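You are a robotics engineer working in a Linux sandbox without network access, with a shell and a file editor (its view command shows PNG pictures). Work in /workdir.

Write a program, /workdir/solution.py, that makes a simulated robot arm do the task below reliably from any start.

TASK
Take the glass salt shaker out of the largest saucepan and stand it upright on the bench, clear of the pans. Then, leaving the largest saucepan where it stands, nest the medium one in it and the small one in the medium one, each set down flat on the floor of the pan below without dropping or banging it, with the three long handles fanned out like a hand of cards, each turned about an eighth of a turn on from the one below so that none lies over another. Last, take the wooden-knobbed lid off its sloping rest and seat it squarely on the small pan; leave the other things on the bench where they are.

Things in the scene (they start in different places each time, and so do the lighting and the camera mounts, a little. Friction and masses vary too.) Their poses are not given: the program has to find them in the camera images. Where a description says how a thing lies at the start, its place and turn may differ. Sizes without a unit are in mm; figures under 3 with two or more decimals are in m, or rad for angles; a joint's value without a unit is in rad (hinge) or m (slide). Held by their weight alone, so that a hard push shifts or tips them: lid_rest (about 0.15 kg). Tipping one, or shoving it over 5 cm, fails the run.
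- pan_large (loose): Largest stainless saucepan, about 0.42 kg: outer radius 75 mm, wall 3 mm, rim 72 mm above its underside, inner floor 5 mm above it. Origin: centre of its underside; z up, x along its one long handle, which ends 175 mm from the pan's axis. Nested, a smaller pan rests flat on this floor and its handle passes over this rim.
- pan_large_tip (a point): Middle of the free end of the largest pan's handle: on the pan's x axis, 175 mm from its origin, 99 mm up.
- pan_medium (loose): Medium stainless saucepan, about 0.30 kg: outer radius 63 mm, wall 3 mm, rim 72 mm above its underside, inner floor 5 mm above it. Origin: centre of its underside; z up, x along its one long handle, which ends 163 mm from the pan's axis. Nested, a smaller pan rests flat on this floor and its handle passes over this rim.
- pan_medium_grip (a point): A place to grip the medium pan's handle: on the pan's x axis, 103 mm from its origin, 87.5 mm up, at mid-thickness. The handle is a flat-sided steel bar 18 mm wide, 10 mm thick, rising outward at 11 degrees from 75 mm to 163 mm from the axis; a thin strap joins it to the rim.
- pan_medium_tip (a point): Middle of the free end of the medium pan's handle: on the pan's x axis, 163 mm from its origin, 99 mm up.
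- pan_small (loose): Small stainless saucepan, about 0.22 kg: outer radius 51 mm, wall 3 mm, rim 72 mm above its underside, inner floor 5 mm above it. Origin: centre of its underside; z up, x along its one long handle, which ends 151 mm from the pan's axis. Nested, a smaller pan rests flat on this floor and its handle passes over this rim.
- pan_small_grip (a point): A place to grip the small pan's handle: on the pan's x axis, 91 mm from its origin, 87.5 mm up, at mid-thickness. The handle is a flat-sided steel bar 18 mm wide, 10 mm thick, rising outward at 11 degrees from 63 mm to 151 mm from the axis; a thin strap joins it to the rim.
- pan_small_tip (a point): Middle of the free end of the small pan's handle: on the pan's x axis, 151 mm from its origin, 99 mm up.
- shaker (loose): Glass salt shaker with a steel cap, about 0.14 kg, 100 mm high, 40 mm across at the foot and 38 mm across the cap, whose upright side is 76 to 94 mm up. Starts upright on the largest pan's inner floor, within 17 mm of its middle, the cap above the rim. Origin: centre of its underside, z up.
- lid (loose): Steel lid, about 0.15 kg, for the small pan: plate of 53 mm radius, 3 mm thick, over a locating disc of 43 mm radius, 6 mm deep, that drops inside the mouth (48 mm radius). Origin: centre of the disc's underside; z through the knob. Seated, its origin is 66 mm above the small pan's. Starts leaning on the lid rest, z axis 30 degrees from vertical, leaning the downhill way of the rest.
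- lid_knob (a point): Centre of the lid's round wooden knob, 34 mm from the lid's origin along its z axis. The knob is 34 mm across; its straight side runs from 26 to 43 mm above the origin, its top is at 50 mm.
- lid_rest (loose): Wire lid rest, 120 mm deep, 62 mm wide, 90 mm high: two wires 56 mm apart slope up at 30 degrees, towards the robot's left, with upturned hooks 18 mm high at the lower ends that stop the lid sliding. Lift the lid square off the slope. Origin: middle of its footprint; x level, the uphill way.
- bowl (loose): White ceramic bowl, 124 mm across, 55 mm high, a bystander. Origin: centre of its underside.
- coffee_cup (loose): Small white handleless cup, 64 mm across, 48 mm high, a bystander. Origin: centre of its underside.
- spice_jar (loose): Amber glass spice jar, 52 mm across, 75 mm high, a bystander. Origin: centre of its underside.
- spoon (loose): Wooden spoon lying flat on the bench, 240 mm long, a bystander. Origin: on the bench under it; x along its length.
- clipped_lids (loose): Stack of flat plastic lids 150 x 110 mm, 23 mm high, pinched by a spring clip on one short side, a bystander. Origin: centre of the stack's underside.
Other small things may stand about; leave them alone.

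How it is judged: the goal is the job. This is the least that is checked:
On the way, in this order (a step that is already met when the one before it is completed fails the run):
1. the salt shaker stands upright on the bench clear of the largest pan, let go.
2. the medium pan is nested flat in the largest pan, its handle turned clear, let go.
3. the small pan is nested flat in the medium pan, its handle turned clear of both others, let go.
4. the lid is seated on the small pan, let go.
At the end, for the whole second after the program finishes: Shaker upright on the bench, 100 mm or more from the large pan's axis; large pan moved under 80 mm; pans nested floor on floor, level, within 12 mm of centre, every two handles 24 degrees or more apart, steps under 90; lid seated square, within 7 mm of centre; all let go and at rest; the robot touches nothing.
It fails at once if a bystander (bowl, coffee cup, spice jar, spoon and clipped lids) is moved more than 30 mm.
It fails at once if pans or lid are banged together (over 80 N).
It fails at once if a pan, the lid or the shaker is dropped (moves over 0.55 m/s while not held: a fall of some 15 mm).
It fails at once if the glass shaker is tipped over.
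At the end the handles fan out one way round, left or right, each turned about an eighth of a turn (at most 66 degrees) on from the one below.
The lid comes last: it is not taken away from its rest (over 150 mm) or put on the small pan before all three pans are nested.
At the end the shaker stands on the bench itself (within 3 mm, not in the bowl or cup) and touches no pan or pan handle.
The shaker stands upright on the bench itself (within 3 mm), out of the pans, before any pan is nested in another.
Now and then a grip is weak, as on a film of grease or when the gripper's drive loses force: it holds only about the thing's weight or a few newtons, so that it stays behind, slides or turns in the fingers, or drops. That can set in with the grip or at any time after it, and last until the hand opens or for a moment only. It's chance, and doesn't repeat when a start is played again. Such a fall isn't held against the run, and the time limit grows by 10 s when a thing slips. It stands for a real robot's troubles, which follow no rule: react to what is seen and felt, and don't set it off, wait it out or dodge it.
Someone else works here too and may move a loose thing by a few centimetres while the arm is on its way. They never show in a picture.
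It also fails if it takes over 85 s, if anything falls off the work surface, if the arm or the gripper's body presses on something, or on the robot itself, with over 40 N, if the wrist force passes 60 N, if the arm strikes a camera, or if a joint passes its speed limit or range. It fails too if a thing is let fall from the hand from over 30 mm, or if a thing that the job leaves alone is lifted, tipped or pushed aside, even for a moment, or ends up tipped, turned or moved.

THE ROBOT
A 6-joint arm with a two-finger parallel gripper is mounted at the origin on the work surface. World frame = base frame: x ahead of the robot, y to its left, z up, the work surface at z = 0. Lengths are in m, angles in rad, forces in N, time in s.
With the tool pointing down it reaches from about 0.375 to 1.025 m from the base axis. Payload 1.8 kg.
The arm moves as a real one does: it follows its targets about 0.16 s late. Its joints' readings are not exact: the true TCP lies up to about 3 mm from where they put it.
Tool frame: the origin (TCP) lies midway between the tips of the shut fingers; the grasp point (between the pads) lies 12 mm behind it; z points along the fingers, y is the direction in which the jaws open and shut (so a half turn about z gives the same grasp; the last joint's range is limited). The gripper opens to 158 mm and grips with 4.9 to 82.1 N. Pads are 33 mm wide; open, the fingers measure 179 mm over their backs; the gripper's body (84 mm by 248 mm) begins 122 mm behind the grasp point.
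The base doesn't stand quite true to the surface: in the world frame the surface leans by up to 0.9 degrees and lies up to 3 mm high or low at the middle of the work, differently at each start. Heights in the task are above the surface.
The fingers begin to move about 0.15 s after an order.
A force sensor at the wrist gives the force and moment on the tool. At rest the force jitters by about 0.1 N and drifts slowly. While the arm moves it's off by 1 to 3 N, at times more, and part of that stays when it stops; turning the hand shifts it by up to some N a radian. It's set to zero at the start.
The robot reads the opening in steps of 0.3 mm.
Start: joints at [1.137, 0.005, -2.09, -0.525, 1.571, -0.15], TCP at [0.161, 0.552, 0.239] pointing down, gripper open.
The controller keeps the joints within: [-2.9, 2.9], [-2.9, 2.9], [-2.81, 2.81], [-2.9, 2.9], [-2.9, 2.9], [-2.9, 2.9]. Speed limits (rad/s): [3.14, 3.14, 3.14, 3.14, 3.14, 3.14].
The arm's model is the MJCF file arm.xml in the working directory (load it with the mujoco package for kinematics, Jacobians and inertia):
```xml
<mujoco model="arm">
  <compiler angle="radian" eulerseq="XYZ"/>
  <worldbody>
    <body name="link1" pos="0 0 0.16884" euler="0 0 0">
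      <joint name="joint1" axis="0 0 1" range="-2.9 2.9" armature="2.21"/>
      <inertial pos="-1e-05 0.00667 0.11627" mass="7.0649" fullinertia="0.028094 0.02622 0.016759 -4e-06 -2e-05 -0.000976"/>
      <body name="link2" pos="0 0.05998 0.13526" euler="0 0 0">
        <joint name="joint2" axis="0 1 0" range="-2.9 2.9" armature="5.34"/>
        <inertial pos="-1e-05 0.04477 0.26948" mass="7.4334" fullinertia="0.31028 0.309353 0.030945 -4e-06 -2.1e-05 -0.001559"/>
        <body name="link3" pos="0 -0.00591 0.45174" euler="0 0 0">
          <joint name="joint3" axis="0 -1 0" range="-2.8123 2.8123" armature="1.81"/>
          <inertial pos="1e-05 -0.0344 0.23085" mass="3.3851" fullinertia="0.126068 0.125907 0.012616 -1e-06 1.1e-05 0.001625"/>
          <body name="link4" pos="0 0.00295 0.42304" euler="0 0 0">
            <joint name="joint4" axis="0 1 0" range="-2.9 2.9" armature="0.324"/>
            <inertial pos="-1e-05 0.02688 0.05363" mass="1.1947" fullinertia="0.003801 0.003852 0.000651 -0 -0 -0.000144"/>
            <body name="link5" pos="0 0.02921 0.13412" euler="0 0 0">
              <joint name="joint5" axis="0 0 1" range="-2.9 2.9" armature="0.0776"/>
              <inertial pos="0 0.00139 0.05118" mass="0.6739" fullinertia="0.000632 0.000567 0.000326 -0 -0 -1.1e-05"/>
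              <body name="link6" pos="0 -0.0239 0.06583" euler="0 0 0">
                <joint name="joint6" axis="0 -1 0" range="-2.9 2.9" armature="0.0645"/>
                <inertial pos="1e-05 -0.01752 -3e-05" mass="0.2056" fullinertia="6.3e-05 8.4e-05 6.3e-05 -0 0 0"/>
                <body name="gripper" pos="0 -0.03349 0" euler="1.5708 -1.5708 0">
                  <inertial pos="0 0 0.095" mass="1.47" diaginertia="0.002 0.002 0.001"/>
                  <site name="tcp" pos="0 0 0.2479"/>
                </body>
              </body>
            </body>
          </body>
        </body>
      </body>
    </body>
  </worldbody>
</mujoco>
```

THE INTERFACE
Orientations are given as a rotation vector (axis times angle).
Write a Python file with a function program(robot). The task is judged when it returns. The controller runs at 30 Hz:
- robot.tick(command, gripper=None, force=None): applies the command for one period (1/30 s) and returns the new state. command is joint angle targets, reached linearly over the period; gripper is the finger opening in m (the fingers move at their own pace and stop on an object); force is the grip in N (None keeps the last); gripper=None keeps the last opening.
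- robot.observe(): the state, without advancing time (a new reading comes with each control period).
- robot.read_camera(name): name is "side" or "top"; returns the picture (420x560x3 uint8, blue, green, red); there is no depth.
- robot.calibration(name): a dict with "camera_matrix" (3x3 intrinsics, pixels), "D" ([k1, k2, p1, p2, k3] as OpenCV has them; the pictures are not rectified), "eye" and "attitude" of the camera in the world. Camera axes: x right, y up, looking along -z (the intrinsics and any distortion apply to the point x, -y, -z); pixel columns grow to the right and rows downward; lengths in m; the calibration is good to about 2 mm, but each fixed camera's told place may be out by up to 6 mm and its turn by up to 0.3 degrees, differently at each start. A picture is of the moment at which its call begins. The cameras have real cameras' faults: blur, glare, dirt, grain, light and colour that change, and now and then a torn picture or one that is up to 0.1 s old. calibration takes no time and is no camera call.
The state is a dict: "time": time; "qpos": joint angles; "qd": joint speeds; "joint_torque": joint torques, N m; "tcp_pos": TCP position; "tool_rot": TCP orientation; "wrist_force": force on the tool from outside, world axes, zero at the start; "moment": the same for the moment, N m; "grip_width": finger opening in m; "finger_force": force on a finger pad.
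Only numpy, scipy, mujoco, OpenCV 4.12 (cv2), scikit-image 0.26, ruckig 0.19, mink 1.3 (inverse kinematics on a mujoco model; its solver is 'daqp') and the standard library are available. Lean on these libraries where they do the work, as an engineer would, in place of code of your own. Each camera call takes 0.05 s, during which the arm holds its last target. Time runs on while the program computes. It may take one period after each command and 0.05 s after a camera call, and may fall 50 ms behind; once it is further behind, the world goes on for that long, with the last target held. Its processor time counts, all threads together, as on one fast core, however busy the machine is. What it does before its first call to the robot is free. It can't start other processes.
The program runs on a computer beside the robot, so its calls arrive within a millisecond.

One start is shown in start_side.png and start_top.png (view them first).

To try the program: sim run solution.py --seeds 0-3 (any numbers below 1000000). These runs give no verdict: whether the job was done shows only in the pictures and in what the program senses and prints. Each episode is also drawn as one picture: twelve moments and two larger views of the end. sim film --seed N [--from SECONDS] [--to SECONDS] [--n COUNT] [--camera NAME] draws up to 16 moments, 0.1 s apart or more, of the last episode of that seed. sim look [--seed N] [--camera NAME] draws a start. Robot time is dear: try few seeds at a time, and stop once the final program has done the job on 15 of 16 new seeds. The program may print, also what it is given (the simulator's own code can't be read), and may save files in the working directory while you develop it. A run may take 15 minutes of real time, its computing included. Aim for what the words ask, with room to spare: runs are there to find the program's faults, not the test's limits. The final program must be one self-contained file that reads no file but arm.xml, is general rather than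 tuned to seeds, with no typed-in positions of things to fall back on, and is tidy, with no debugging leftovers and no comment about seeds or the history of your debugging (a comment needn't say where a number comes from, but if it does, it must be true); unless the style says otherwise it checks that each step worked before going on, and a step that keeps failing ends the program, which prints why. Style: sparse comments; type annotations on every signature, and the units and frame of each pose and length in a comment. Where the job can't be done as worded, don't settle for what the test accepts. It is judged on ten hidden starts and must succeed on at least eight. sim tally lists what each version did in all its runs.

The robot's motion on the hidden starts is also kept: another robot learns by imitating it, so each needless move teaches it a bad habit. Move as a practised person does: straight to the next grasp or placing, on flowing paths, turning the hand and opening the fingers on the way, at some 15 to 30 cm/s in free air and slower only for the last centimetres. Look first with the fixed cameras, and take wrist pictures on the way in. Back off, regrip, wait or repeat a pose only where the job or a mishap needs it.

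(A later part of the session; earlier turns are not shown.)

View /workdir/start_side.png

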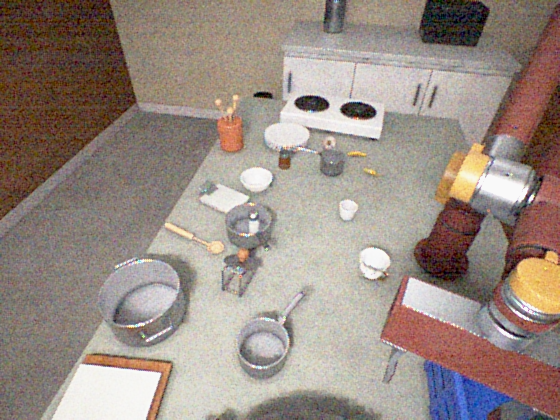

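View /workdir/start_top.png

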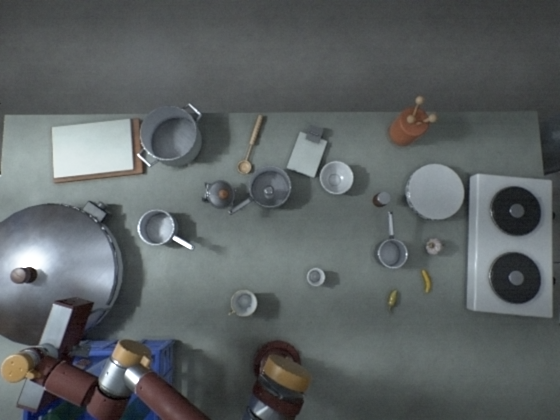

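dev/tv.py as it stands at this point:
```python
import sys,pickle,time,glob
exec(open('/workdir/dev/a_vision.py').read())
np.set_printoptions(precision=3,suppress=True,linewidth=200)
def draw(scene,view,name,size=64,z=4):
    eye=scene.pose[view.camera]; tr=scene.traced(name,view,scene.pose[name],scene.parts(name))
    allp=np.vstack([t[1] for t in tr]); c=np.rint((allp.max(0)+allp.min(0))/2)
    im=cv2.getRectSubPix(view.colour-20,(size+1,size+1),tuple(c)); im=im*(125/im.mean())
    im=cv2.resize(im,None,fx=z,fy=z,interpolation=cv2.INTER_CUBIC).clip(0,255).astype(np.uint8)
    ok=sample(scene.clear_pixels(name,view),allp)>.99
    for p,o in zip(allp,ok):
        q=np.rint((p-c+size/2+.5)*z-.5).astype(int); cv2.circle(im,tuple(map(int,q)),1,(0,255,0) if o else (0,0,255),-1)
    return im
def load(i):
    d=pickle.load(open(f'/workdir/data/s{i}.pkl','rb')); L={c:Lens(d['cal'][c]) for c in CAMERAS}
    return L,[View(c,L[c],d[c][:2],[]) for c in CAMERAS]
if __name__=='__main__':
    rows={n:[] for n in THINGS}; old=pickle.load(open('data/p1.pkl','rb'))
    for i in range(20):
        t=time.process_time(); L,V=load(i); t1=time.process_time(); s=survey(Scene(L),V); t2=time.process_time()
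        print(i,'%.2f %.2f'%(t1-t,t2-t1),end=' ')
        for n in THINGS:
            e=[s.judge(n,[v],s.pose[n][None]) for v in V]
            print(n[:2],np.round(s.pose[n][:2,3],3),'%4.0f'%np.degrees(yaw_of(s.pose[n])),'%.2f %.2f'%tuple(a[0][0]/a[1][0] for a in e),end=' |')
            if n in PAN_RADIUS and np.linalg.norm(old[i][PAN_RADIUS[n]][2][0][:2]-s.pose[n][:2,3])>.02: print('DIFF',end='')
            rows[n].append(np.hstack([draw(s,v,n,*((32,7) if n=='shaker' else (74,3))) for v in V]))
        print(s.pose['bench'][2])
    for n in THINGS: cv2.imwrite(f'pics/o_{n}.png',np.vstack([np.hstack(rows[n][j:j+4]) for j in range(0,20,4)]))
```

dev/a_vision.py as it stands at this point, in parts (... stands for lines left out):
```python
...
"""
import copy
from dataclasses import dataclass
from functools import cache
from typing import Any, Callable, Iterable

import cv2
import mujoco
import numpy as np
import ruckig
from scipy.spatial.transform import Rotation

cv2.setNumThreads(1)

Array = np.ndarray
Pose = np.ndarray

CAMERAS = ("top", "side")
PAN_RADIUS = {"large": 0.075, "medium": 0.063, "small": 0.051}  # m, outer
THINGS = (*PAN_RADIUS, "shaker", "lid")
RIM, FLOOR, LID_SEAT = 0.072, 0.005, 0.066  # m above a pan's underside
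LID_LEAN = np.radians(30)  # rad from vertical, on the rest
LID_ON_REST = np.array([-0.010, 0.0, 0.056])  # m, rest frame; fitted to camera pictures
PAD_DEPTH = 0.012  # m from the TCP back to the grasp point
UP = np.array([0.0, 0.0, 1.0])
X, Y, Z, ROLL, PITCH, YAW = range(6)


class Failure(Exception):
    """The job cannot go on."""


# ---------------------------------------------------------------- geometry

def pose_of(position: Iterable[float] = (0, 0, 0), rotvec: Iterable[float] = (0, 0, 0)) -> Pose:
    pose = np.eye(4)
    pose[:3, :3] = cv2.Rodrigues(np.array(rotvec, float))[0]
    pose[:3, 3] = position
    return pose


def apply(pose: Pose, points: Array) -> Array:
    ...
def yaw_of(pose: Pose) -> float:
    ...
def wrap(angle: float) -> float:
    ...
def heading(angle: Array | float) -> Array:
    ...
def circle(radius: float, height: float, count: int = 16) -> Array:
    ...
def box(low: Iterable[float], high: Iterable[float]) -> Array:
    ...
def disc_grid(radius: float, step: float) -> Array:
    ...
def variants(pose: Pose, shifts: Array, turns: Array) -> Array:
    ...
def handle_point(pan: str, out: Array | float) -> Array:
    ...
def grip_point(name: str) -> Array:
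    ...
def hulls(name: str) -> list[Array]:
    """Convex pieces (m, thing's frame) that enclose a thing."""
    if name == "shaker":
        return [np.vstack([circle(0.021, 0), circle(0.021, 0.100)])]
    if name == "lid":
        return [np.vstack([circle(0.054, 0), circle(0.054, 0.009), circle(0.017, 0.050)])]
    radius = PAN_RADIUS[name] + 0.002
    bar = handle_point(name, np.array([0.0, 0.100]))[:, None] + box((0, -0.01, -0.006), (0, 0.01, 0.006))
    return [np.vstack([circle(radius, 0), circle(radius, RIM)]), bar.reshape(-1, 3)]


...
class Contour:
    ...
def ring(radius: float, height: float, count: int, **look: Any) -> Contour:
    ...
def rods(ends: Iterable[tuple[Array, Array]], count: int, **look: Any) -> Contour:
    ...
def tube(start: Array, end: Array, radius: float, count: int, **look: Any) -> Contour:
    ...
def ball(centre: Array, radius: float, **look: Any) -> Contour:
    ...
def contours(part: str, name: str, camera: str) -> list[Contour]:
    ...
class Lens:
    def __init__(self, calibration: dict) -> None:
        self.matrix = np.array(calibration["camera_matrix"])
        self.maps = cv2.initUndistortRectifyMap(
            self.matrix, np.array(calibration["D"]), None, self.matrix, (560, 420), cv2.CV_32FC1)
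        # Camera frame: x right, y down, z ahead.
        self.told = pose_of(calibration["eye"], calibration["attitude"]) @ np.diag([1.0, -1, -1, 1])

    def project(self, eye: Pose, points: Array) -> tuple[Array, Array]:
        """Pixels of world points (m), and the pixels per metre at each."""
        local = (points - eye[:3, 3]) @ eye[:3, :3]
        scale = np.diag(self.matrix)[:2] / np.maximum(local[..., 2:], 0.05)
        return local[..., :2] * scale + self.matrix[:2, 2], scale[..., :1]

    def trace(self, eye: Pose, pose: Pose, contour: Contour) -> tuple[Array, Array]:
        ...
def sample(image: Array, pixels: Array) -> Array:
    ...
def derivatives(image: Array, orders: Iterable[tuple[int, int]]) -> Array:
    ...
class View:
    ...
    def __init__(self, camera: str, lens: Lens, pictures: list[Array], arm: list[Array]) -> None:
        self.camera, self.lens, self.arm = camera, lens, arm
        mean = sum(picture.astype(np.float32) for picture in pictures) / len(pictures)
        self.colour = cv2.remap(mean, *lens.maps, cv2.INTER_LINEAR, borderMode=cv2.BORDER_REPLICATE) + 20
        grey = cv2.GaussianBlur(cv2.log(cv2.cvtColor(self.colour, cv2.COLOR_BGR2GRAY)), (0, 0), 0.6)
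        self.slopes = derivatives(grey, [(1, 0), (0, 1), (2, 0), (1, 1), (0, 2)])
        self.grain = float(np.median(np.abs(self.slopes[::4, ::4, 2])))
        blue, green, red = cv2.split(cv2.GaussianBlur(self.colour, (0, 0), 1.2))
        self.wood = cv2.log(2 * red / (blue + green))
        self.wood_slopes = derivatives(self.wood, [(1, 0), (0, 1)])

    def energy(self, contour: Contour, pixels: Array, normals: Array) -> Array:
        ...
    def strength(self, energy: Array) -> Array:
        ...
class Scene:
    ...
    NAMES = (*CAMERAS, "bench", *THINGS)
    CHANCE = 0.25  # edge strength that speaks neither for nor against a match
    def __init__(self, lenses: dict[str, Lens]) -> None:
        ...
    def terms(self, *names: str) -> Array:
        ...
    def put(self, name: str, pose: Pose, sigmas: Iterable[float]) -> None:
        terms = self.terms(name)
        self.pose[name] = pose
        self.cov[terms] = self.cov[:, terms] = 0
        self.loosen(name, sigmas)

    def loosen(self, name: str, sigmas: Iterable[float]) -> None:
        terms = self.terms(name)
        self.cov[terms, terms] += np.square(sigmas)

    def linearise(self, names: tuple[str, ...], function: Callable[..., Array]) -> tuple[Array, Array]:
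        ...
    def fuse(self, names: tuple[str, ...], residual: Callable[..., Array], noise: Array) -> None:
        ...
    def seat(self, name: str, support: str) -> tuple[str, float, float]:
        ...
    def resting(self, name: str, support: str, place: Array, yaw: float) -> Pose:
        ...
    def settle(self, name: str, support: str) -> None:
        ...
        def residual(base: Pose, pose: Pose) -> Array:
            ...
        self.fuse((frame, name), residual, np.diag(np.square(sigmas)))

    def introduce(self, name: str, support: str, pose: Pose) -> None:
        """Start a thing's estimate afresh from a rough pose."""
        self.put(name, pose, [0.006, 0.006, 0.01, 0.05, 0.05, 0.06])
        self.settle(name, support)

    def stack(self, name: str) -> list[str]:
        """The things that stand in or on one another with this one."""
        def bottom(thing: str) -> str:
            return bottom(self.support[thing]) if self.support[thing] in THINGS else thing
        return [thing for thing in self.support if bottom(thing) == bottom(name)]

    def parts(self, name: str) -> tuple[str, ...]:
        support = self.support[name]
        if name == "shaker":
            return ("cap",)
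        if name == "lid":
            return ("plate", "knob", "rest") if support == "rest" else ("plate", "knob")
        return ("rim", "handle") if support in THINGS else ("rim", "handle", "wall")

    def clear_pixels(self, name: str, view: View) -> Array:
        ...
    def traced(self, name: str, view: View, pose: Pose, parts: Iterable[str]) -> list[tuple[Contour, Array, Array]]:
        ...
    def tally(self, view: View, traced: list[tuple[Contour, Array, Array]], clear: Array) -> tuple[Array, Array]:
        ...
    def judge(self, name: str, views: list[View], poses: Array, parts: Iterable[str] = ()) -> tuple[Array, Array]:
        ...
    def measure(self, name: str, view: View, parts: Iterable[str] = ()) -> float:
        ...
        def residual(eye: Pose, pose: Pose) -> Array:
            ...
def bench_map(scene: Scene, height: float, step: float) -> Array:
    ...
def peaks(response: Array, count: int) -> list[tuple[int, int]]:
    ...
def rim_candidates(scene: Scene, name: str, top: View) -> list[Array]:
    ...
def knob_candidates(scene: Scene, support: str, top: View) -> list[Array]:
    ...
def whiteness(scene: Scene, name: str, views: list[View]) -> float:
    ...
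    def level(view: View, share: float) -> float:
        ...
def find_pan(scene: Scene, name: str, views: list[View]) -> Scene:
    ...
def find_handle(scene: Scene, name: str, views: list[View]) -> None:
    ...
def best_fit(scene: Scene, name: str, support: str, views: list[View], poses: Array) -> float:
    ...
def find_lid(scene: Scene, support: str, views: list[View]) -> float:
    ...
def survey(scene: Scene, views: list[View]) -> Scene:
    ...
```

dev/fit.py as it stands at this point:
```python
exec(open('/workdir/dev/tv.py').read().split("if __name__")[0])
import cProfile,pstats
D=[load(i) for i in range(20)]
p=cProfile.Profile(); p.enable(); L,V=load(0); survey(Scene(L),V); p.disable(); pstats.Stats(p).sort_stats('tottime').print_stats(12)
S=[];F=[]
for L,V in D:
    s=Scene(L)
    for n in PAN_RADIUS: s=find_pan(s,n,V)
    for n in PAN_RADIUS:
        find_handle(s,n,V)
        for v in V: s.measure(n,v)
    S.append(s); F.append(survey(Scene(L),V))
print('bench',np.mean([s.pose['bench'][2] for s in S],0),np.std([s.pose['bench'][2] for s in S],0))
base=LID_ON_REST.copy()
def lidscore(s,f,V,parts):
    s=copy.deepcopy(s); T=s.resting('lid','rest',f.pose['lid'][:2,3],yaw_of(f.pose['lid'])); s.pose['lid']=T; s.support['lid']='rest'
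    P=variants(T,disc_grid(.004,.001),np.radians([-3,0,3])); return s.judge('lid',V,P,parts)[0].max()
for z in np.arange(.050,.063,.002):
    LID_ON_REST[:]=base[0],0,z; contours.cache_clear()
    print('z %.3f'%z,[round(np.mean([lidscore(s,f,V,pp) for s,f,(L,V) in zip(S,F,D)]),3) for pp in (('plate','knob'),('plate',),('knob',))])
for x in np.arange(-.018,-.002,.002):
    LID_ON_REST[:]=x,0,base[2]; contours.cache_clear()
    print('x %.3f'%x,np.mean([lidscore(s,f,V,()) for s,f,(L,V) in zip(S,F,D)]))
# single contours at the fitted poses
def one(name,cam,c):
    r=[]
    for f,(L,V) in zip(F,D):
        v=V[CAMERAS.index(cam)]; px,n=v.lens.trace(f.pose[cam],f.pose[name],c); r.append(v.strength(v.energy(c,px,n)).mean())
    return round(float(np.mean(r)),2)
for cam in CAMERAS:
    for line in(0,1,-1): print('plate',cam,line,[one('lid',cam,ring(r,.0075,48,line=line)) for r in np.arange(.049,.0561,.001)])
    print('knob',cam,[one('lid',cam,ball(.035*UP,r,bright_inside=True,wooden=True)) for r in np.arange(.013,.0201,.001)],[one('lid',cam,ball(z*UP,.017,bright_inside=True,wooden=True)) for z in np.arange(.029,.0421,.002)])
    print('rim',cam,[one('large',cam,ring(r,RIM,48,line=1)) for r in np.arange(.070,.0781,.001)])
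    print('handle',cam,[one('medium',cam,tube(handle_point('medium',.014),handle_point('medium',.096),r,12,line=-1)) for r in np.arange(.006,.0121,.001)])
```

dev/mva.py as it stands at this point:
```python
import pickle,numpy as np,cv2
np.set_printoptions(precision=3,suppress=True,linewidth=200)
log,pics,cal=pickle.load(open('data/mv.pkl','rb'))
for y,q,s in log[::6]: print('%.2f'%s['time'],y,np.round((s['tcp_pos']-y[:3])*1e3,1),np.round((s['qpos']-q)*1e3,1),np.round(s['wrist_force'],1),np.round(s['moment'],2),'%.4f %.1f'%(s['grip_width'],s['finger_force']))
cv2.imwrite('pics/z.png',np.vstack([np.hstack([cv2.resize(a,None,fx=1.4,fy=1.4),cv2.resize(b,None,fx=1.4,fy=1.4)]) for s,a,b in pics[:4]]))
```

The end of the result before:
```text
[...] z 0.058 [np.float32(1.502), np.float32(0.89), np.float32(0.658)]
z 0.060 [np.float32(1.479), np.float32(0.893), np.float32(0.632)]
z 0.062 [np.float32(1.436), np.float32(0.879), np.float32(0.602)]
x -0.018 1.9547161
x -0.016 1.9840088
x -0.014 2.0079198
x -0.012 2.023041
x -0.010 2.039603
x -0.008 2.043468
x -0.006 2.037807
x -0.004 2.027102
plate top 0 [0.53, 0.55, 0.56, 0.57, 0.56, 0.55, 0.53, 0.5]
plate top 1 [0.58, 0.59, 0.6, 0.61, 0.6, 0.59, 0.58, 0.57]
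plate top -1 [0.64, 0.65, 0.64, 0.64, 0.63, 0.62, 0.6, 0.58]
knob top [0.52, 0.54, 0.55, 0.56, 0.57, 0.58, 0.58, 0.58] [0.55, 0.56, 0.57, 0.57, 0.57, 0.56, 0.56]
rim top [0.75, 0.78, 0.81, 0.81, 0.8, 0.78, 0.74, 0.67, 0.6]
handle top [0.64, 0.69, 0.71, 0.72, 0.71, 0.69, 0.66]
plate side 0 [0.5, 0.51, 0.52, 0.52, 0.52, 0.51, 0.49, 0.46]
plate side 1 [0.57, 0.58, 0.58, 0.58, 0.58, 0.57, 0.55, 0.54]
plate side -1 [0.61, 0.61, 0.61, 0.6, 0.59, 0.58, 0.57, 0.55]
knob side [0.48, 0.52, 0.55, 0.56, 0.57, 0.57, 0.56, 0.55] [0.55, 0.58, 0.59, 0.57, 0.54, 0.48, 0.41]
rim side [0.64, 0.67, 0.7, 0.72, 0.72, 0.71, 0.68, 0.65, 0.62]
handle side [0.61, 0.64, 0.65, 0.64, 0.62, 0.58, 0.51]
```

```bash
cd /workdir; python - <<'E'
s=open('dev/a_vision.py').read()
s=s.replace("[-0.010, 0.0, 0.056]","[-0.008, 0.0, 0.056]")
s=s.replace("import mujoco\n","import mink\nimport mujoco\n")
s=s.replace('''    def project(self, eye: Pose, points''','''    def cropped(self, eye: Pose, point: Array, reach: float) -> "Lens":
        """The same lens, keeping only what lies within `reach` (m) of a world point (m)."""
        pixel, scale = self.project(eye, point)
        low = np.clip(pixel - reach * scale, 0, (520, 380)).astype(int)
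        high = np.maximum(pixel + reach * scale, low + 40).astype(int)
        lens = copy.deepcopy(self, {id(self.maps): None})
        lens.maps = [table[low[1]:high[1], low[0]:high[0]] for table in self.maps]
        lens.matrix[:2, 2] -= low
        return lens

    def project(self, eye: Pose, points''').replace("lens = copy.deepcopy(self, {id(self.maps): None})","lens = copy.copy(self)").replace("        lens.matrix[:2, 2] -= low\n","        lens.matrix = self.matrix.copy()\n        lens.matrix[:2, 2] -= low\n")
s=s.replace('''        mean = sum(picture.astype(np.float32) for picture in pictures) / len(pictures)
        self.colour = cv2.remap(mean, *lens.maps, cv2.INTER_LINEAR, borderMode=cv2.BORDER_REPLICATE) + 20
''','''        rectified = [cv2.remap(picture, *lens.maps, cv2.INTER_LINEAR) for picture in pictures]
        self.colour = np.mean(rectified, 0, np.float32) + 20
''')
s=s.replace('''        self.loosen(name, sigmas)

    def loosen(self, name: str, sigmas: Iterable[float]) -> None:
        terms = self.terms(name)
        self.cov[terms, terms] += np.square(sigmas)
''','''        self.loosen([name], pose, sigmas)

    def loosen(self, names: list[str], frame: Pose, sigmas: Iterable[float]) -> None:
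        """Allow for things having moved as one, by these deviations (m, rad) in the given frame."""
        blocks = []
        for name in names:
            local = np.linalg.solve(self.pose[name], frame)
            turn = local[:3, :3]
            blocks += [np.hstack([turn, np.cross(local[:3, 3], turn.T).T]), np.hstack([0 * turn, turn])]
        effect, terms = np.vstack(blocks) * sigmas, self.terms(*names)
        self.cov[np.ix_(terms, terms)] += effect @ effect.T
''')
s=s.replace('''    def stack(self''','''    def grasp(self, name: str, hand: Pose) -> None:
        """Use the fact that the jaws have centred a thing and squared it to the pads."""
        self.support[name] = "hand"
        self.loosen([name], hand, [0.0007, 0.01, 0.0005, 0.05, 0.008, 0.1])

        def residual(pose: Pose) -> Array:
            local = np.linalg.solve(hand, pose)
            return np.array([apply(local, grip_point(name))[0, 1], local[1, 2], local[1, 0] * (name in PAN_RADIUS)])

        self.fuse((name,), residual, np.diag(np.square([0.0005, 0.005, 0.005])))

    def stack(self''')
s=s.replace("if name == \"lid\":\n            return (\"plate\", \"knob\", \"rest\") if support == \"rest\" else (\"plate\", \"knob\")","if name == \"lid\":\n            return {\"rest\": (\"plate\", \"knob\", \"rest\"), \"hand\": (\"plate\",)}.get(support, (\"plate\", \"knob\"))")
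s=s.replace("X, Y, Z, ROLL, PITCH, YAW = range(6)\n","")
s+='''

def follow(scene: Scene, names: list[str], views: list[View]) -> bool:
    """Check on things that move as one, in case someone has shifted them. Returns whether they are in sight."""
    def search(shifts: Array, turns: Array) -> tuple[Array, Array]:
        anchor = scene.pose[names[0]]
        moves = variants(anchor, shifts, turns) @ np.linalg.inv(anchor)
        return moves, sum(scene.judge(name, views, moves @ scene.pose[name])[0] for name in names)

    def shift(move: Pose) -> None:
        for name in names:
            scene.pose[name] = move @ scene.pose[name]

    shifts = disc_grid(0.06, 0.004)
    moves, evidence = search(shifts, np.zeros(1))
    here = evidence[np.linalg.norm(shifts, axis=1) < 0.006].max()
    if evidence.max() > max(1.3 * here, here + 0.12, 0.3):
        shift(moves[evidence.argmax()])
        moves, evidence = search(disc_grid(0.004, 0.002), np.radians(np.arange(-24, 25, 2)))
        shift(moves[evidence.argmax()])
        scene.loosen(names, pose_of(scene.pose[names[0]][:3, 3]), [0.004, 0.004, 0.0003, 0, 0, 0.05])
    return sum(scene.measure(names[-1], view) for view in views) > 0.2


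# ---------------------------------------------------------------- choosing places

def outline(name: str, pose: Pose) -> Array:
    """World points (m) on the outside of a thing, at most some 30 mm apart."""
    points = list(hulls(name))
    if name in PAN_RADIUS:
        points.append(handle_point(name, np.linspace(0, 0.1, 5)))
    if name == "lid" and pose[2, 2] < 0.95:
        posts = np.vstack([box((-0.06, -0.031, 0), (-0.06, 0.031, 0.04)), box((0.06, -0.031, 0), (0.06, 0.031, 0.09))])
        points.append(apply(np.linalg.inv(pose_of(LID_ON_REST, (0, -LID_LEAN, 0))), posts))
    return apply(pose, np.vstack(points))


def gaps(points: Array, others: Array) -> Array:
    """Level distance (m) from each point to the nearest of the others."""
    return KDTree(others[:, :2]).query(points[..., :2])[0]


def skyline(scene: Scene, start: Array, end: Array, half_width: float) -> float:
    """World height (m) of the highest thing near a straight track between two world points (m)."""
    points = np.vstack([outline(name, scene.pose[name]) for name, on in scene.support.items() if on != "hand"])
    near = gaps(points, np.linspace(start, end, 40)) < half_width
    return float(points[near, 2].max(initial=CLUTTER_HEIGHT))


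def fanned(scene: Scene, name: str, side: int) -> Pose:
    """A pan's pose in the nest, with the handles fanning to the left (+1) or right (-1)."""
    below = BELOW[name]
    return scene.resting(name, below, scene.pose[below][:2, 3], yaw_of(scene.pose[below]) + side * FAN_STEP)


def fan_plan(scene: Scene, side: int) -> dict[str, Pose]:
    step = pose_of(FLOOR * UP, side * FAN_STEP * UP)
    return {"medium": scene.pose["large"] @ step, "small": scene.pose["large"] @ step @ step}


def choose_fan(scene: Scene) -> int:
    """The way round that keeps the handles in reach and clear of other things, with the least turning."""
    def cost(side: int) -> float:
        total = 0.0
        for name, pose in fan_plan(scene, side).items():
            others = [other for other in ("lid", "shaker", "small") if other != name and scene.support[other] != "large"]
            handle = apply(pose, handle_point(name, np.linspace(0.02, 0.1, 5)))
            gap = gaps(handle, np.vstack([outline(other, scene.pose[other]) for other in others])).min()
            reach = np.linalg.norm(apply(pose, grip_point(name))[0, :2])
            total += 200 * max(0.055 - gap, 0) + 200 * max(NEAREST_REACH - reach, 0)
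            total += 0.3 * abs(wrap(yaw_of(pose) - yaw_of(scene.pose[name])))
        return total
    return min((1, -1), key=cost)


def open_bench(scene: Scene, top: View) -> tuple[Array, Array]:
    """A grid of world points (m) on the bench, and the bare room (m) round each in the top view."""
    step = 0.005
    grid = bench_map(scene, 0.0, step)
    pixels = top.lens.project(scene.pose["top"], grid)[0]
    smooth = cv2.GaussianBlur(cv2.log(top.colour), (0, 0), 1.3)
    edges = np.hypot(cv2.Sobel(smooth, -1, 1, 0, scale=1 / 8), cv2.Sobel(smooth, -1, 0, 1, scale=1 / 8)).max(2)
    bare = np.pad(sample(edges, pixels)[1:-1, 1:-1] < 0.012 + 1.5 * np.median(edges), 1).astype(np.uint8)
    _, labels = cv2.connectedComponents(cv2.erode(bare, np.ones((3, 3))))
    bench = labels == np.bincount(labels[labels > 0]).argmax()
    return grid, step * cv2.distanceTransform(bench.astype(np.uint8), cv2.DIST_L2, 5)


def shaker_place(scene: Scene, grid: Array, room: Array, side: int) -> Array:
    """A bare world place (m) for the shaker, off the pans' tracks and on the way to the next grasp."""
    poses = [(name, scene.pose[name]) for name in (*PAN_RADIUS, "lid")] + list(fan_plan(scene, side).items())
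    usable = (room > 0.035) & (np.linalg.norm(grid[..., :2], axis=-1) > NEAREST_REACH + 0.02)
    nest = scene.pose["large"][:3, 3]
    usable &= np.linalg.norm(grid - nest, axis=-1) > 0.15
    if not usable.any():
        raise Failure("no bare place on the bench for the shaker")
    places, room = grid[usable], room[usable]
    gap = gaps(places, np.vstack([outline(name, pose) for name, pose in poses]))
    tracks = np.vstack([np.linspace(scene.pose[name][:3, 3], nest, 20) for name in ("medium", "small", "lid")])
    next_grasp = apply(scene.pose["medium"], grip_point("medium"))
    cost = (np.linalg.norm(places - nest, axis=1) + 0.5 * gaps(places, next_grasp)
            + 20 * np.maximum(0.06 - room, 0) + 20 * np.maximum(0.085 - gap, 0)
            + 2 * np.maximum(0.11 - gaps(places, tracks), 0))
    return places[cost.argmin()]
'''
s=s.replace("from scipy.spatial.transform","from scipy.spatial import KDTree\nfrom scipy.spatial.transform")
s=s.replace("UP = np.array([0.0, 0.0, 1.0])\n",'''BELOW = {"shaker": "bench", "medium": "large", "small": "medium", "lid": "small"}  # in the job's order
GRIP_WIDTH = {"shaker": 0.038, "medium": 0.018, "small": 0.018, "lid": 0.034}  # m
GRIP_FORCE = {"shaker": 25.0, "medium": 75.0, "small": 70.0, "lid": 35.0}  # N
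FAN_STEP = np.radians(45)
CLUTTER_HEIGHT = 0.08  # m, world: just above the tallest bystander
NEAREST_REACH = 0.385  # m from the base axis
PERIOD = 1 / 30  # s
UP = np.array([0.0, 0.0, 1.0])
TOOL_DOWN = np.diag([1.0, -1.0, -1.0, 1.0])
''')
s=s.replace('''    """The job cannot go on."""
''','''    """The job cannot go on."""


class Mishap(Exception):
    """A step went wrong and may be tried again."""
''')
open('dev/a_vision.py','w').write(s)
E
cat > dev/b_motion.py <<'E'


# ---------------------------------------------------------------- moving the arm

class Stroke:
    """A jerk-limited change of stance. Strokes overlap in time and add up to a flowing path."""

    def __init__(self, change: Array, speed: float, start: float) -> None:
        self.change, self.start = change, start
        # A radian of turn counts as 0.18 m of travel.
        self.length = max(np.linalg.norm(change[:3]), 0.18 * np.linalg.norm(change[3:]), 1e-6)
        request, self.profile = ruckig.InputParameter(1), ruckig.Trajectory(1)
        request.current_position, request.target_position = [0.0], [self.length]
        request.max_velocity, request.max_acceleration, request.max_jerk = [speed], [0.8], [4.0]
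        ruckig.Ruckig(1).calculate(request, self.profile)

    def time_left(self, now: float) -> float:
        return self.start + self.profile.duration - now

    def still_to_go(self, now: float) -> Array:
        elapsed = min(max(now - self.start, 0.0), self.profile.duration)
        return self.change * (1 - self.profile.at_time(elapsed)[0][0] / self.length)


class Arm:
    """Steers the hand, which is the tool frame moved back to the grasp point.

    A stance is the world position (m) of a pivot fixed in the hand, then the hand's yaw and its
    tilts about the world's x and y (rad).
    """

    def __init__(self, model: mujoco.MjModel, robot: Any) -> None:
        self.robot, self.state = robot, robot.observe()
        self.ordered = mink.Configuration(model, np.array(self.state["qpos"]))
        self.actual = mujoco.MjData(model)
        self.task = mink.FrameTask("tcp", "site", position_cost=1.0, orientation_cost=0.5)
        self.limits = [mink.ConfigurationLimit(model, min_distance_from_limits=0.015)]
        self.pivot = np.zeros(3)  # m, hand frame
        self.strokes: list[Stroke] = []
        self.clock = 0.0
        self.goal = self.stance(self.hand, yaw_of(self.hand))
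        self.opening, self.force = float(self.state["grip_width"]), 20.0

    @property
    def hand(self) -> Pose:
        return pose_of(self.state["tcp_pos"], self.state["tool_rot"]) @ pose_of(-PAD_DEPTH * UP)

    def stance(self, hand: Pose, near_yaw: float) -> Array:
        tilt = Rotation.align_vectors(-hand[:3, 2], UP)[0].as_rotvec()
        yaw = near_yaw + wrap(yaw_of(pose_of(rotvec=-tilt) @ hand) - near_yaw)
        return np.r_[apply(hand, self.pivot)[0], yaw, tilt[:2]]

    def hand_at(self, stance: Array) -> Pose:
        return (pose_of(stance[:3], (*stance[4:], 0)) @ pose_of(rotvec=stance[3] * UP)
                @ TOOL_DOWN @ pose_of(-self.pivot))

    def turn_about(self, pivot: Array) -> None:
        """Choose the pivot (m, hand frame) that the following strokes move in straight lines."""
        self.goal[:3] = apply(self.hand_at(self.goal), pivot)[0]
        self.pivot = pivot

    def command(self, lead: float = 0.0) -> Array:
        return self.goal - sum(stroke.still_to_go(self.clock + lead) for stroke in self.strokes)

    def move(self, change: Array, speed: float) -> Stroke:
        self.strokes.append(Stroke(change, speed, self.clock))
        self.goal = self.goal + change
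        return self.strokes[-1]

    def move_to_height(self, height: float, speed: float) -> Stroke:
        return self.move((height - self.goal[2]) * np.eye(6)[2], speed)

    def move_over(self, stance: Array, speed: float) -> Stroke:
        """Move to a stance, but for its height."""
        return self.move((stance - self.goal) * (1, 1, 0, 1, 1, 1), speed)

    def time_left(self) -> float:
        return max((stroke.time_left(self.clock) for stroke in self.strokes), default=0.0)

    def halt(self) -> None:
        """Drop the strokes and stay where the hand really is."""
        self.goal, self.strokes = self.stance(self.hand, self.command()[3]), []

    def tick(self, lead: float = 0.0) -> None:
        late = self.robot.observe()["time"] - self.state["time"]
        self.clock += PERIOD + min(late, 0.05)
        self.strokes = [stroke for stroke in self.strokes if stroke.time_left(self.clock) > 0]
        before = self.ordered.q
        self.task.set_target(mink.SE3.from_matrix(self.hand_at(self.command(lead)) @ pose_of(PAD_DEPTH * UP)))
        for _ in range(2):
            step = mink.solve_ik(self.ordered, [self.task], 1.0, "daqp", damping=1e-6, limits=self.limits)
            self.ordered.integrate_inplace(step, 1.0)
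        self.ordered.update(np.clip(self.ordered.q, before - 0.13, before + 0.13))
        self.state = self.robot.tick(self.ordered.q, self.opening, self.force)

    def pieces(self) -> list[Array]:
        """Convex pieces (m, world) that enclose the arm."""
        self.actual.qpos[:] = self.state["qpos"]
        mujoco.mj_kinematics(self.ordered.model, self.actual)
        joints = np.vstack([self.actual.xpos[2:], apply(self.hand, -0.2 * UP)])
        bulk = np.vstack([circle(1, 0, 8), circle(0.7, 0.7, 6), circle(0.7, -0.7, 6), UP, -UP])
        radii = (0.085, 0.065, 0.055, 0.05, 0.045, 0.045)
        links = [np.vstack([a + r * bulk, b + r * bulk]) for a, b, r in zip(joints, joints[1:], radii)]
        half = self.state["grip_width"] / 2
        gripper = [box((-0.042, -0.124, -0.21), (0.042, 0.124, -0.122))]
        gripper += [box((-0.017, s * half, -0.122), (0.017, s * (half + 0.012), PAD_DEPTH)) for s in (-1, 1)]
        return links + [apply(self.hand, piece) for piece in gripper]


def wrist_angle(position: Array, yaw: float) -> float:
    """Roughly the last joint's angle (rad) with the hand down at a world position (m) and yaw (rad)."""
    return float(np.arctan2(position[1], position[0]) - np.arcsin(0.062 / np.hypot(*position[:2])) - yaw)
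E
cat > dev/c_job.py <<'E'


# ---------------------------------------------------------------- the job

class Job:
    TRAVEL, LIFT, DESCENT, CREEP = 0.28, 0.20, 0.12, 0.015  # m/s
    HEADROOM = 0.03  # m over the things on a track

    def __init__(self, model: mujoco.MjModel, robot: Any) -> None:
        self.robot, self.arm = robot, Arm(model, robot)
        self.lenses = {camera: Lens(robot.calibration(camera)) for camera in CAMERAS}
        self.held: str | None = None
        self.hand = self.arm.hand
        self.scene = Scene(self.lenses)
        views = self.look(frames=2)
        self.scene = survey(self.scene, views)
        self.fan_side = choose_fan(self.scene)
        self.bench = open_bench(self.scene, views[0])

    def tick(self, lead: float = 0.0) -> None:
        self.arm.tick(lead)
        before, self.hand = self.hand, self.arm.hand
        if self.held:
            self.scene.pose[self.held] = self.hand @ np.linalg.solve(before, self.scene.pose[self.held])
            if self.arm.state["grip_width"] < GRIP_WIDTH[self.held] - 0.006:
                raise Mishap("it slipped out of the fingers")

    def run_until(self, time_left: float = 0.0) -> None:
        while self.arm.time_left() > time_left:
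            self.tick()

    def pause(self, duration: float) -> None:
        for _ in range(round(duration / PERIOD)):
            self.tick()

    def look(self, name: str | None = None, cameras: tuple[str, ...] = CAMERAS, frames: int = 1) -> list[View]:
        """Views of a thing's surroundings, or of the whole bench."""
        views = []
        for camera in cameras:
            if self.arm.strokes:
                self.tick(lead=0.025)  # the arm holds its target during the camera call
            lens = self.lenses[camera]
            if name:
                lens = lens.cropped(self.scene.pose[camera], self.scene.pose[name][:3, 3] + 0.05 * UP, 0.25)
            pieces = self.arm.pieces()
            views.append(View(camera, lens, [self.robot.read_camera(camera) for _ in range(frames)], pieces))
        return views

    def check_on(self, name: str) -> bool:
        views = self.look(name)
        if self.arm.strokes:
            self.tick()
        stack = self.scene.stack(name)
        if name == "shaker" and "large" in stack:
            follow(self.scene, ["shaker", "large"], views)
            stack = [name]
        return follow(self.scene, sorted(stack, key=THINGS.index), views)

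    def destination(self, name: str) -> Pose:
        if name in PAN_RADIUS:
            return fanned(self.scene, name, self.fan_side)
        place = self.shaker_place if name == "shaker" else self.scene.pose["small"][:2, 3]
        return self.scene.resting(name, BELOW[name], place, yaw_of(self.scene.pose[name]))

    def grasp_pose(self, name: str, yaw: float) -> Pose:
        """The hand's pose on a thing, for the way round nearest to a yaw (rad)."""
        pose = self.scene.pose[name]
        spin = yaw - yaw_of(pose)
        if name != "shaker" and self.scene.support[name] == "rest" or name in PAN_RADIUS:
            spin = np.pi * round(spin / np.pi)
        return pose @ pose_of(grip_point(name), spin * UP) @ TOOL_DOWN

    def plan_yaws(self, name: str) -> tuple[float, float]:
        """The hand's yaws (rad) for picking and placing: the least turning within the wrist's range."""
        pose, end, now = self.scene.pose[name], self.destination(name), self.arm.goal[3]
        start_point, end_point = (apply(p, grip_point(name))[0] for p in (pose, end))
        keyed = name in PAN_RADIUS or self.scene.support[name] == "rest"
        starts = yaw_of(pose) + np.pi * np.arange(-2, 3) if keyed else now + 0.2 * np.arange(-10, 11)
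        turn = wrap(yaw_of(end) - yaw_of(pose))
        turns = turn + 2 * np.pi * np.arange(-1, 2) if name in PAN_RADIUS else [0.0]

        def cost(yaws: tuple[float, float]) -> float:
            worst = max(abs(wrist_angle(start_point, yaws[0])), abs(wrist_angle(end_point, yaws[1])))
            return abs(yaws[0] - now) + 1.5 * abs(yaws[1] - yaws[0]) + 100 * max(worst - 2.7, 0)

        return min(((start, start + turn) for start in starts for turn in turns), key=cost)

    def push(self, rest_force: Array) -> float:
        return float(self.arm.state["wrist_force"][2] - rest_force[2])

    def pick(self, name: str, yaw: float) -> None:
        arm, scene = self.arm, self.scene

        def stance() -> Array:
            return arm.stance(self.grasp_pose(name, yaw), yaw)

        def hover() -> Array:
            return stance() - np.r_[standoff * self.grasp_pose(name, yaw)[:3, 2], 0, 0, 0]

        standoff = 0.05
        height = skyline(scene, arm.goal[:3], hover()[:3], 0.06) + self.HEADROOM + PAD_DEPTH
        if arm.goal[2] < height:
            arm.move_to_height(height, self.LIFT)
            self.run_until(0.35)
        arm.move_over(hover(), self.TRAVEL)
        self.run_until(max(arm.time_left() - 0.3, 1.2))
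        arm.opening = GRIP_WIDTH[name] + 0.034
        self.run_until(1.2)
        arm.move_to_height(min(arm.goal[2], height), self.LIFT)
        self.run_until(0.65)
        self.check_on(name)
        arm.move_over(hover(), self.TRAVEL)
        self.run_until(0.35)

        rest_force = arm.state["wrist_force"]
        arm.move(stance() - arm.goal, self.DESCENT)
        while arm.time_left() > 0.1:
            self.tick()
            if self.push(rest_force) > 8:
                raise Mishap("the fingers met something on the way down")

        arm.force = GRIP_FORCE[name]
        while arm.opening > GRIP_WIDTH[name] - 0.004:
            arm.opening -= 0.12 * PERIOD
            self.tick()
        arm.opening = 0.0
        self.pause(0.3)
        if abs(arm.state["grip_width"] - GRIP_WIDTH[name]) > 0.004:
            raise Mishap("the fingers did not close on it squarely")
        self.held = name
        scene.grasp(name, self.hand)
        scene.measure(name, self.look(name, ("side",))[0])

    def in_hand(self, name: str) -> Pose:
        """The held thing's pose in the hand frame."""
        return np.linalg.solve(self.hand, self.scene.pose[name])

    def carry(self, name: str, yaw: float) -> None:
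        arm, scene, below = self.arm, self.scene, BELOW[name]

        def stance() -> Array:
            return arm.stance(self.destination(name) @ np.linalg.inv(self.in_hand(name)), yaw)

        arm.turn_about(self.in_hand(name)[:3, 3])
        half_width = PAN_RADIUS.get(name, 0.05) + 0.025
        height = skyline(scene, arm.goal[:3], stance()[:3], half_width) + self.HEADROOM
        if scene.pose[name][2, 2] < 0.95:
            arm.move(np.r_[0.045 * scene.pose[name][:3, 2], 0, 0, 0], self.DESCENT)
            self.run_until(0.35)
            height += 0.01
        arm.move_to_height(max(height, arm.goal[2]), self.LIFT)
        self.run_until(0.45)
        arm.move_over(stance(), self.TRAVEL)
        if below == "bench":
            self.run_until(0.45)
            return
        self.run_until(0.75)
        self.check_on(below)
        arm.move_over(stance(), self.TRAVEL)
        self.run_until(0.55)
        arm.move_to_height(scene.pose[below][2, 3] + RIM + 0.025, self.DESCENT)
        self.run_until()
        self.pause(0.13)
        scene.loosen([name], self.hand, [0.0007] * 3 + [0.003, 0.008, 0.003])
        view = self.look(name, ("side",), frames=2)[0]
        scene.measure(name, view)
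        arm.move_over(stance(), self.DESCENT)

    def set_down(self, name: str) -> None:
        arm, scene = self.arm, self.scene
        height = arm.stance(self.destination(name) @ np.linalg.inv(self.in_hand(name)), 0.0)[2]
        rest_force = arm.state["wrist_force"]
        arm.move_to_height(height + 0.007, self.DESCENT if name != "shaker" else self.LIFT)
        while arm.time_left() > 0.15:
            self.tick()
            if self.push(rest_force) > 8:
                raise Mishap("it met something on the way down")
        arm.move_to_height(height - 0.012, self.CREEP)
        while self.push(rest_force) < 3.5:
            if arm.time_left() <= 0:
                raise Mishap("it met no support")
            self.tick()
        arm.halt()
        scene.loosen([name], self.hand, [0.0005, 0.0005, 0.0007, 0.005, 0.02, 0.003])
        scene.settle(name, BELOW[name])

    def let_go(self) -> None:
        arm = self.arm
        width, self.held = arm.state["grip_width"], None
        arm.opening = width + 0.026
        for _ in range(30):
            self.tick()
            if arm.state["grip_width"] > width + 0.003:
                break
        arm.turn_about(np.zeros(3))

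    def transfer(self, name: str) -> None:
        if name == "shaker":
            self.shaker_place = shaker_place(self.scene, *self.bench, self.fan_side)
        pick_yaw, place_yaw = self.plan_yaws(name)
        self.pick(name, pick_yaw)
        self.carry(name, place_yaw)
        self.set_down(name)
        self.let_go()

    def run(self) -> None:
        for name in BELOW:
            self.transfer(name)
        self.arm.move_to_height(self.arm.goal[2] + 0.08, self.LIFT)
        self.run_until()
        self.pause(0.2)


def program(robot: Any) -> None:
    model = mujoco.MjModel.from_xml_path("arm.xml")
    try:
        Job(model, robot).run()
    except Failure as failure:
        print(f"stopped: {failure}")
E
cat > dev/wrap.py <<'E'


# ======== development wrapper
import pickle as _pk, time as _tm, traceback as _tb
_LOG=dict(states=[],ev=[],looks=[],pics=[])
_R=[None]
def _ev(*a): _LOG['ev'].append('%6.2f '%_R[0].observe()['time']+' '.join(str(x) for x in a))
class _Proxy:
    def __init__(s,r): s.r=r
    def __getattr__(s,k): return getattr(s.r,k)
    def tick(s,q,g=None,f=None):
        st=s.r.tick(q,g,f); _LOG['states'].append(dict(st,cmd=np.array(q),open=g)); return st
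def _hook(owner,name,fmt=None):
    f=getattr(owner,name) if not isinstance(owner,dict) else owner[name]
    def g(*a,**k):
        _ev('>',name,*[x for x in a if isinstance(x,(str,float))])
        try: return f(*a,**k)
        except Mishap as m:
            _ev('!!',name,m); raise
    setattr(owner,name,g)
for _n in 'pick carry set_down let_go recover lay_down rediscover verify'.split():
    if hasattr(Job,_n): _hook(Job,_n)
_m=Scene.measure
def _measure(s,name,view,parts=()):
    if not _LOG['states']: return _m(s,name,view,parts)
    a=s.pose[name].copy(); b=copy.deepcopy(s); e=_m(s,name,view,parts); iv=s.judge(name,[view],s.pose[name][None])[1][0]
    d=np.linalg.solve(a,s.pose[name])
    _ev('   measure',name,s.support[name],view.camera,'ev %.2f/%.2f'%(e,iv),'d',np.round((s.pose[name]-a)[:3,3]*1e3,1),np.round(np.degrees(cv2.Rodrigues(d[:3,:3])[0].ravel()),1),'cam',np.round((s.pose[view.camera]-b.pose[view.camera])[:3,3]*1e3,1))
    _LOG['looks'].append((_R[0].observe()['time'],name,view.camera,view.lens.matrix,view.colour,view.arm,b.__dict__,copy.deepcopy(s).__dict__)); return e
Scene.measure=_measure
_f=follow
def follow(s,names,views):
    a=s.pose[names[0]].copy(); t=_tm.process_time(); r=_f(s,names,views); d=(s.pose[names[0]]-a)[:3,3]*1e3
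    _ev('  follow',names,r,np.round(d,1),'MOVED' if np.linalg.norm(d)>5 else '','%.0f ms'%(1e3*(_tm.process_time()-t))); return r
_st=Scene.settle
def _settle(s,name,sup):
    if s.support.get(name)=='hand':
        fr,h,_=s.seat(name,sup); l=np.linalg.solve(s.pose[fr],s.pose[name]); _ev('  settle',name,np.round((l[:3,3]-h*UP)*1e3,1),np.round(np.degrees(l[2,:2]),1))
    _st(s,name,sup)
Scene.settle=_settle
_p=program
_ji=Job.__init__
def _init(s,*a):
    _R.append(s); _ji(s,*a); _ev('surveyed fan',s.fan_side,{n:(*np.round(s.scene.pose[n][:2,3],3).tolist(),round(np.degrees(yaw_of(s.scene.pose[n])))) for n in THINGS})
Job.__init__=_init
_lk=Job.look
def _look(s,*a,**k):
    r=_lk(s,*a,**k)
    if not _LOG['states']: _LOG['first']=[(v.camera,v.lens.matrix,v.colour,v.arm) for v in r]
    return r
Job.look=_look
def program(robot):
    _R[0]=_Proxy(robot)
    try: _p(_R[0])
    except Exception: print(_tb.format_exc())
    finally:
        try:
            _ev('end'); _LOG['cal']={c:robot.calibration(c) for c in CAMERAS}
            _LOG['final']={c:robot.read_camera(c) for c in CAMERAS}
        except BaseException: pass
        tag=str(_tm.time_ns())[-12:]; _LOG['scene']=_R[1].scene.__dict__; _LOG['bench']=getattr(_R[1],'bench',None)
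        _pk.dump(_LOG,open('/workdir/data/r_%s.pkl'%tag,'wb')); print('LOG',tag)
        print('\n'.join(e for e in _LOG['ev'] if _VERB or '!!' in e or 'MOVED' in e or 'settle' in e or 'end' in e))
E
cat > dev/run.sh <<'E'
#!/bin/bash
# usage: run.sh seeds [verbose]
cd /workdir; cat dev/a_vision.py dev/b_motion.py dev/c_job.py > solution.py
(cat solution.py dev/wrap.py; echo "_VERB=${2:-0}") > dev/t.py
sim run dev/t.py --seeds $1 | tee data/last.txt | tee -a data/all.txt
E
chmod +x dev/run.sh
cat > dev/sp.py <<'E'
exec(open('/workdir/dev/tv.py').read().split("if __name__")[0])
ims=[]
for i in range(20):
    L,V=load(i); s=survey(Scene(L),V); side=choose_fan(s); g,room=open_bench(s,V[0]); p=shaker_place(s,g,room,side)
    im=(V[0].colour-20).clip(0,255).astype(np.uint8); pr=lambda P:np.rint(L['top'].project(s.pose['top'],P)[0]).astype(int)
    for u in pr(g[room>.035]): im[u[1],u[0]]=(255,100,0)
    cv2.circle(im,tuple(map(int,pr(p))),6,(0,0,255),2)
    for n,T in fan_plan(s,side).items(): a,b=pr(apply(T,handle_point(n,np.array([0,.1])))); cv2.line(im,tuple(map(int,a)),tuple(map(int,b)),(0,255,0),2)
    ims.append(im[100:350,100:470])
cv2.imwrite('pics/z.png',np.vstack([np.hstack(ims[j:j+4]) for j in range(0,20,4)]))
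E
python dev/sp.py
```

View /workdir/pics/z.png

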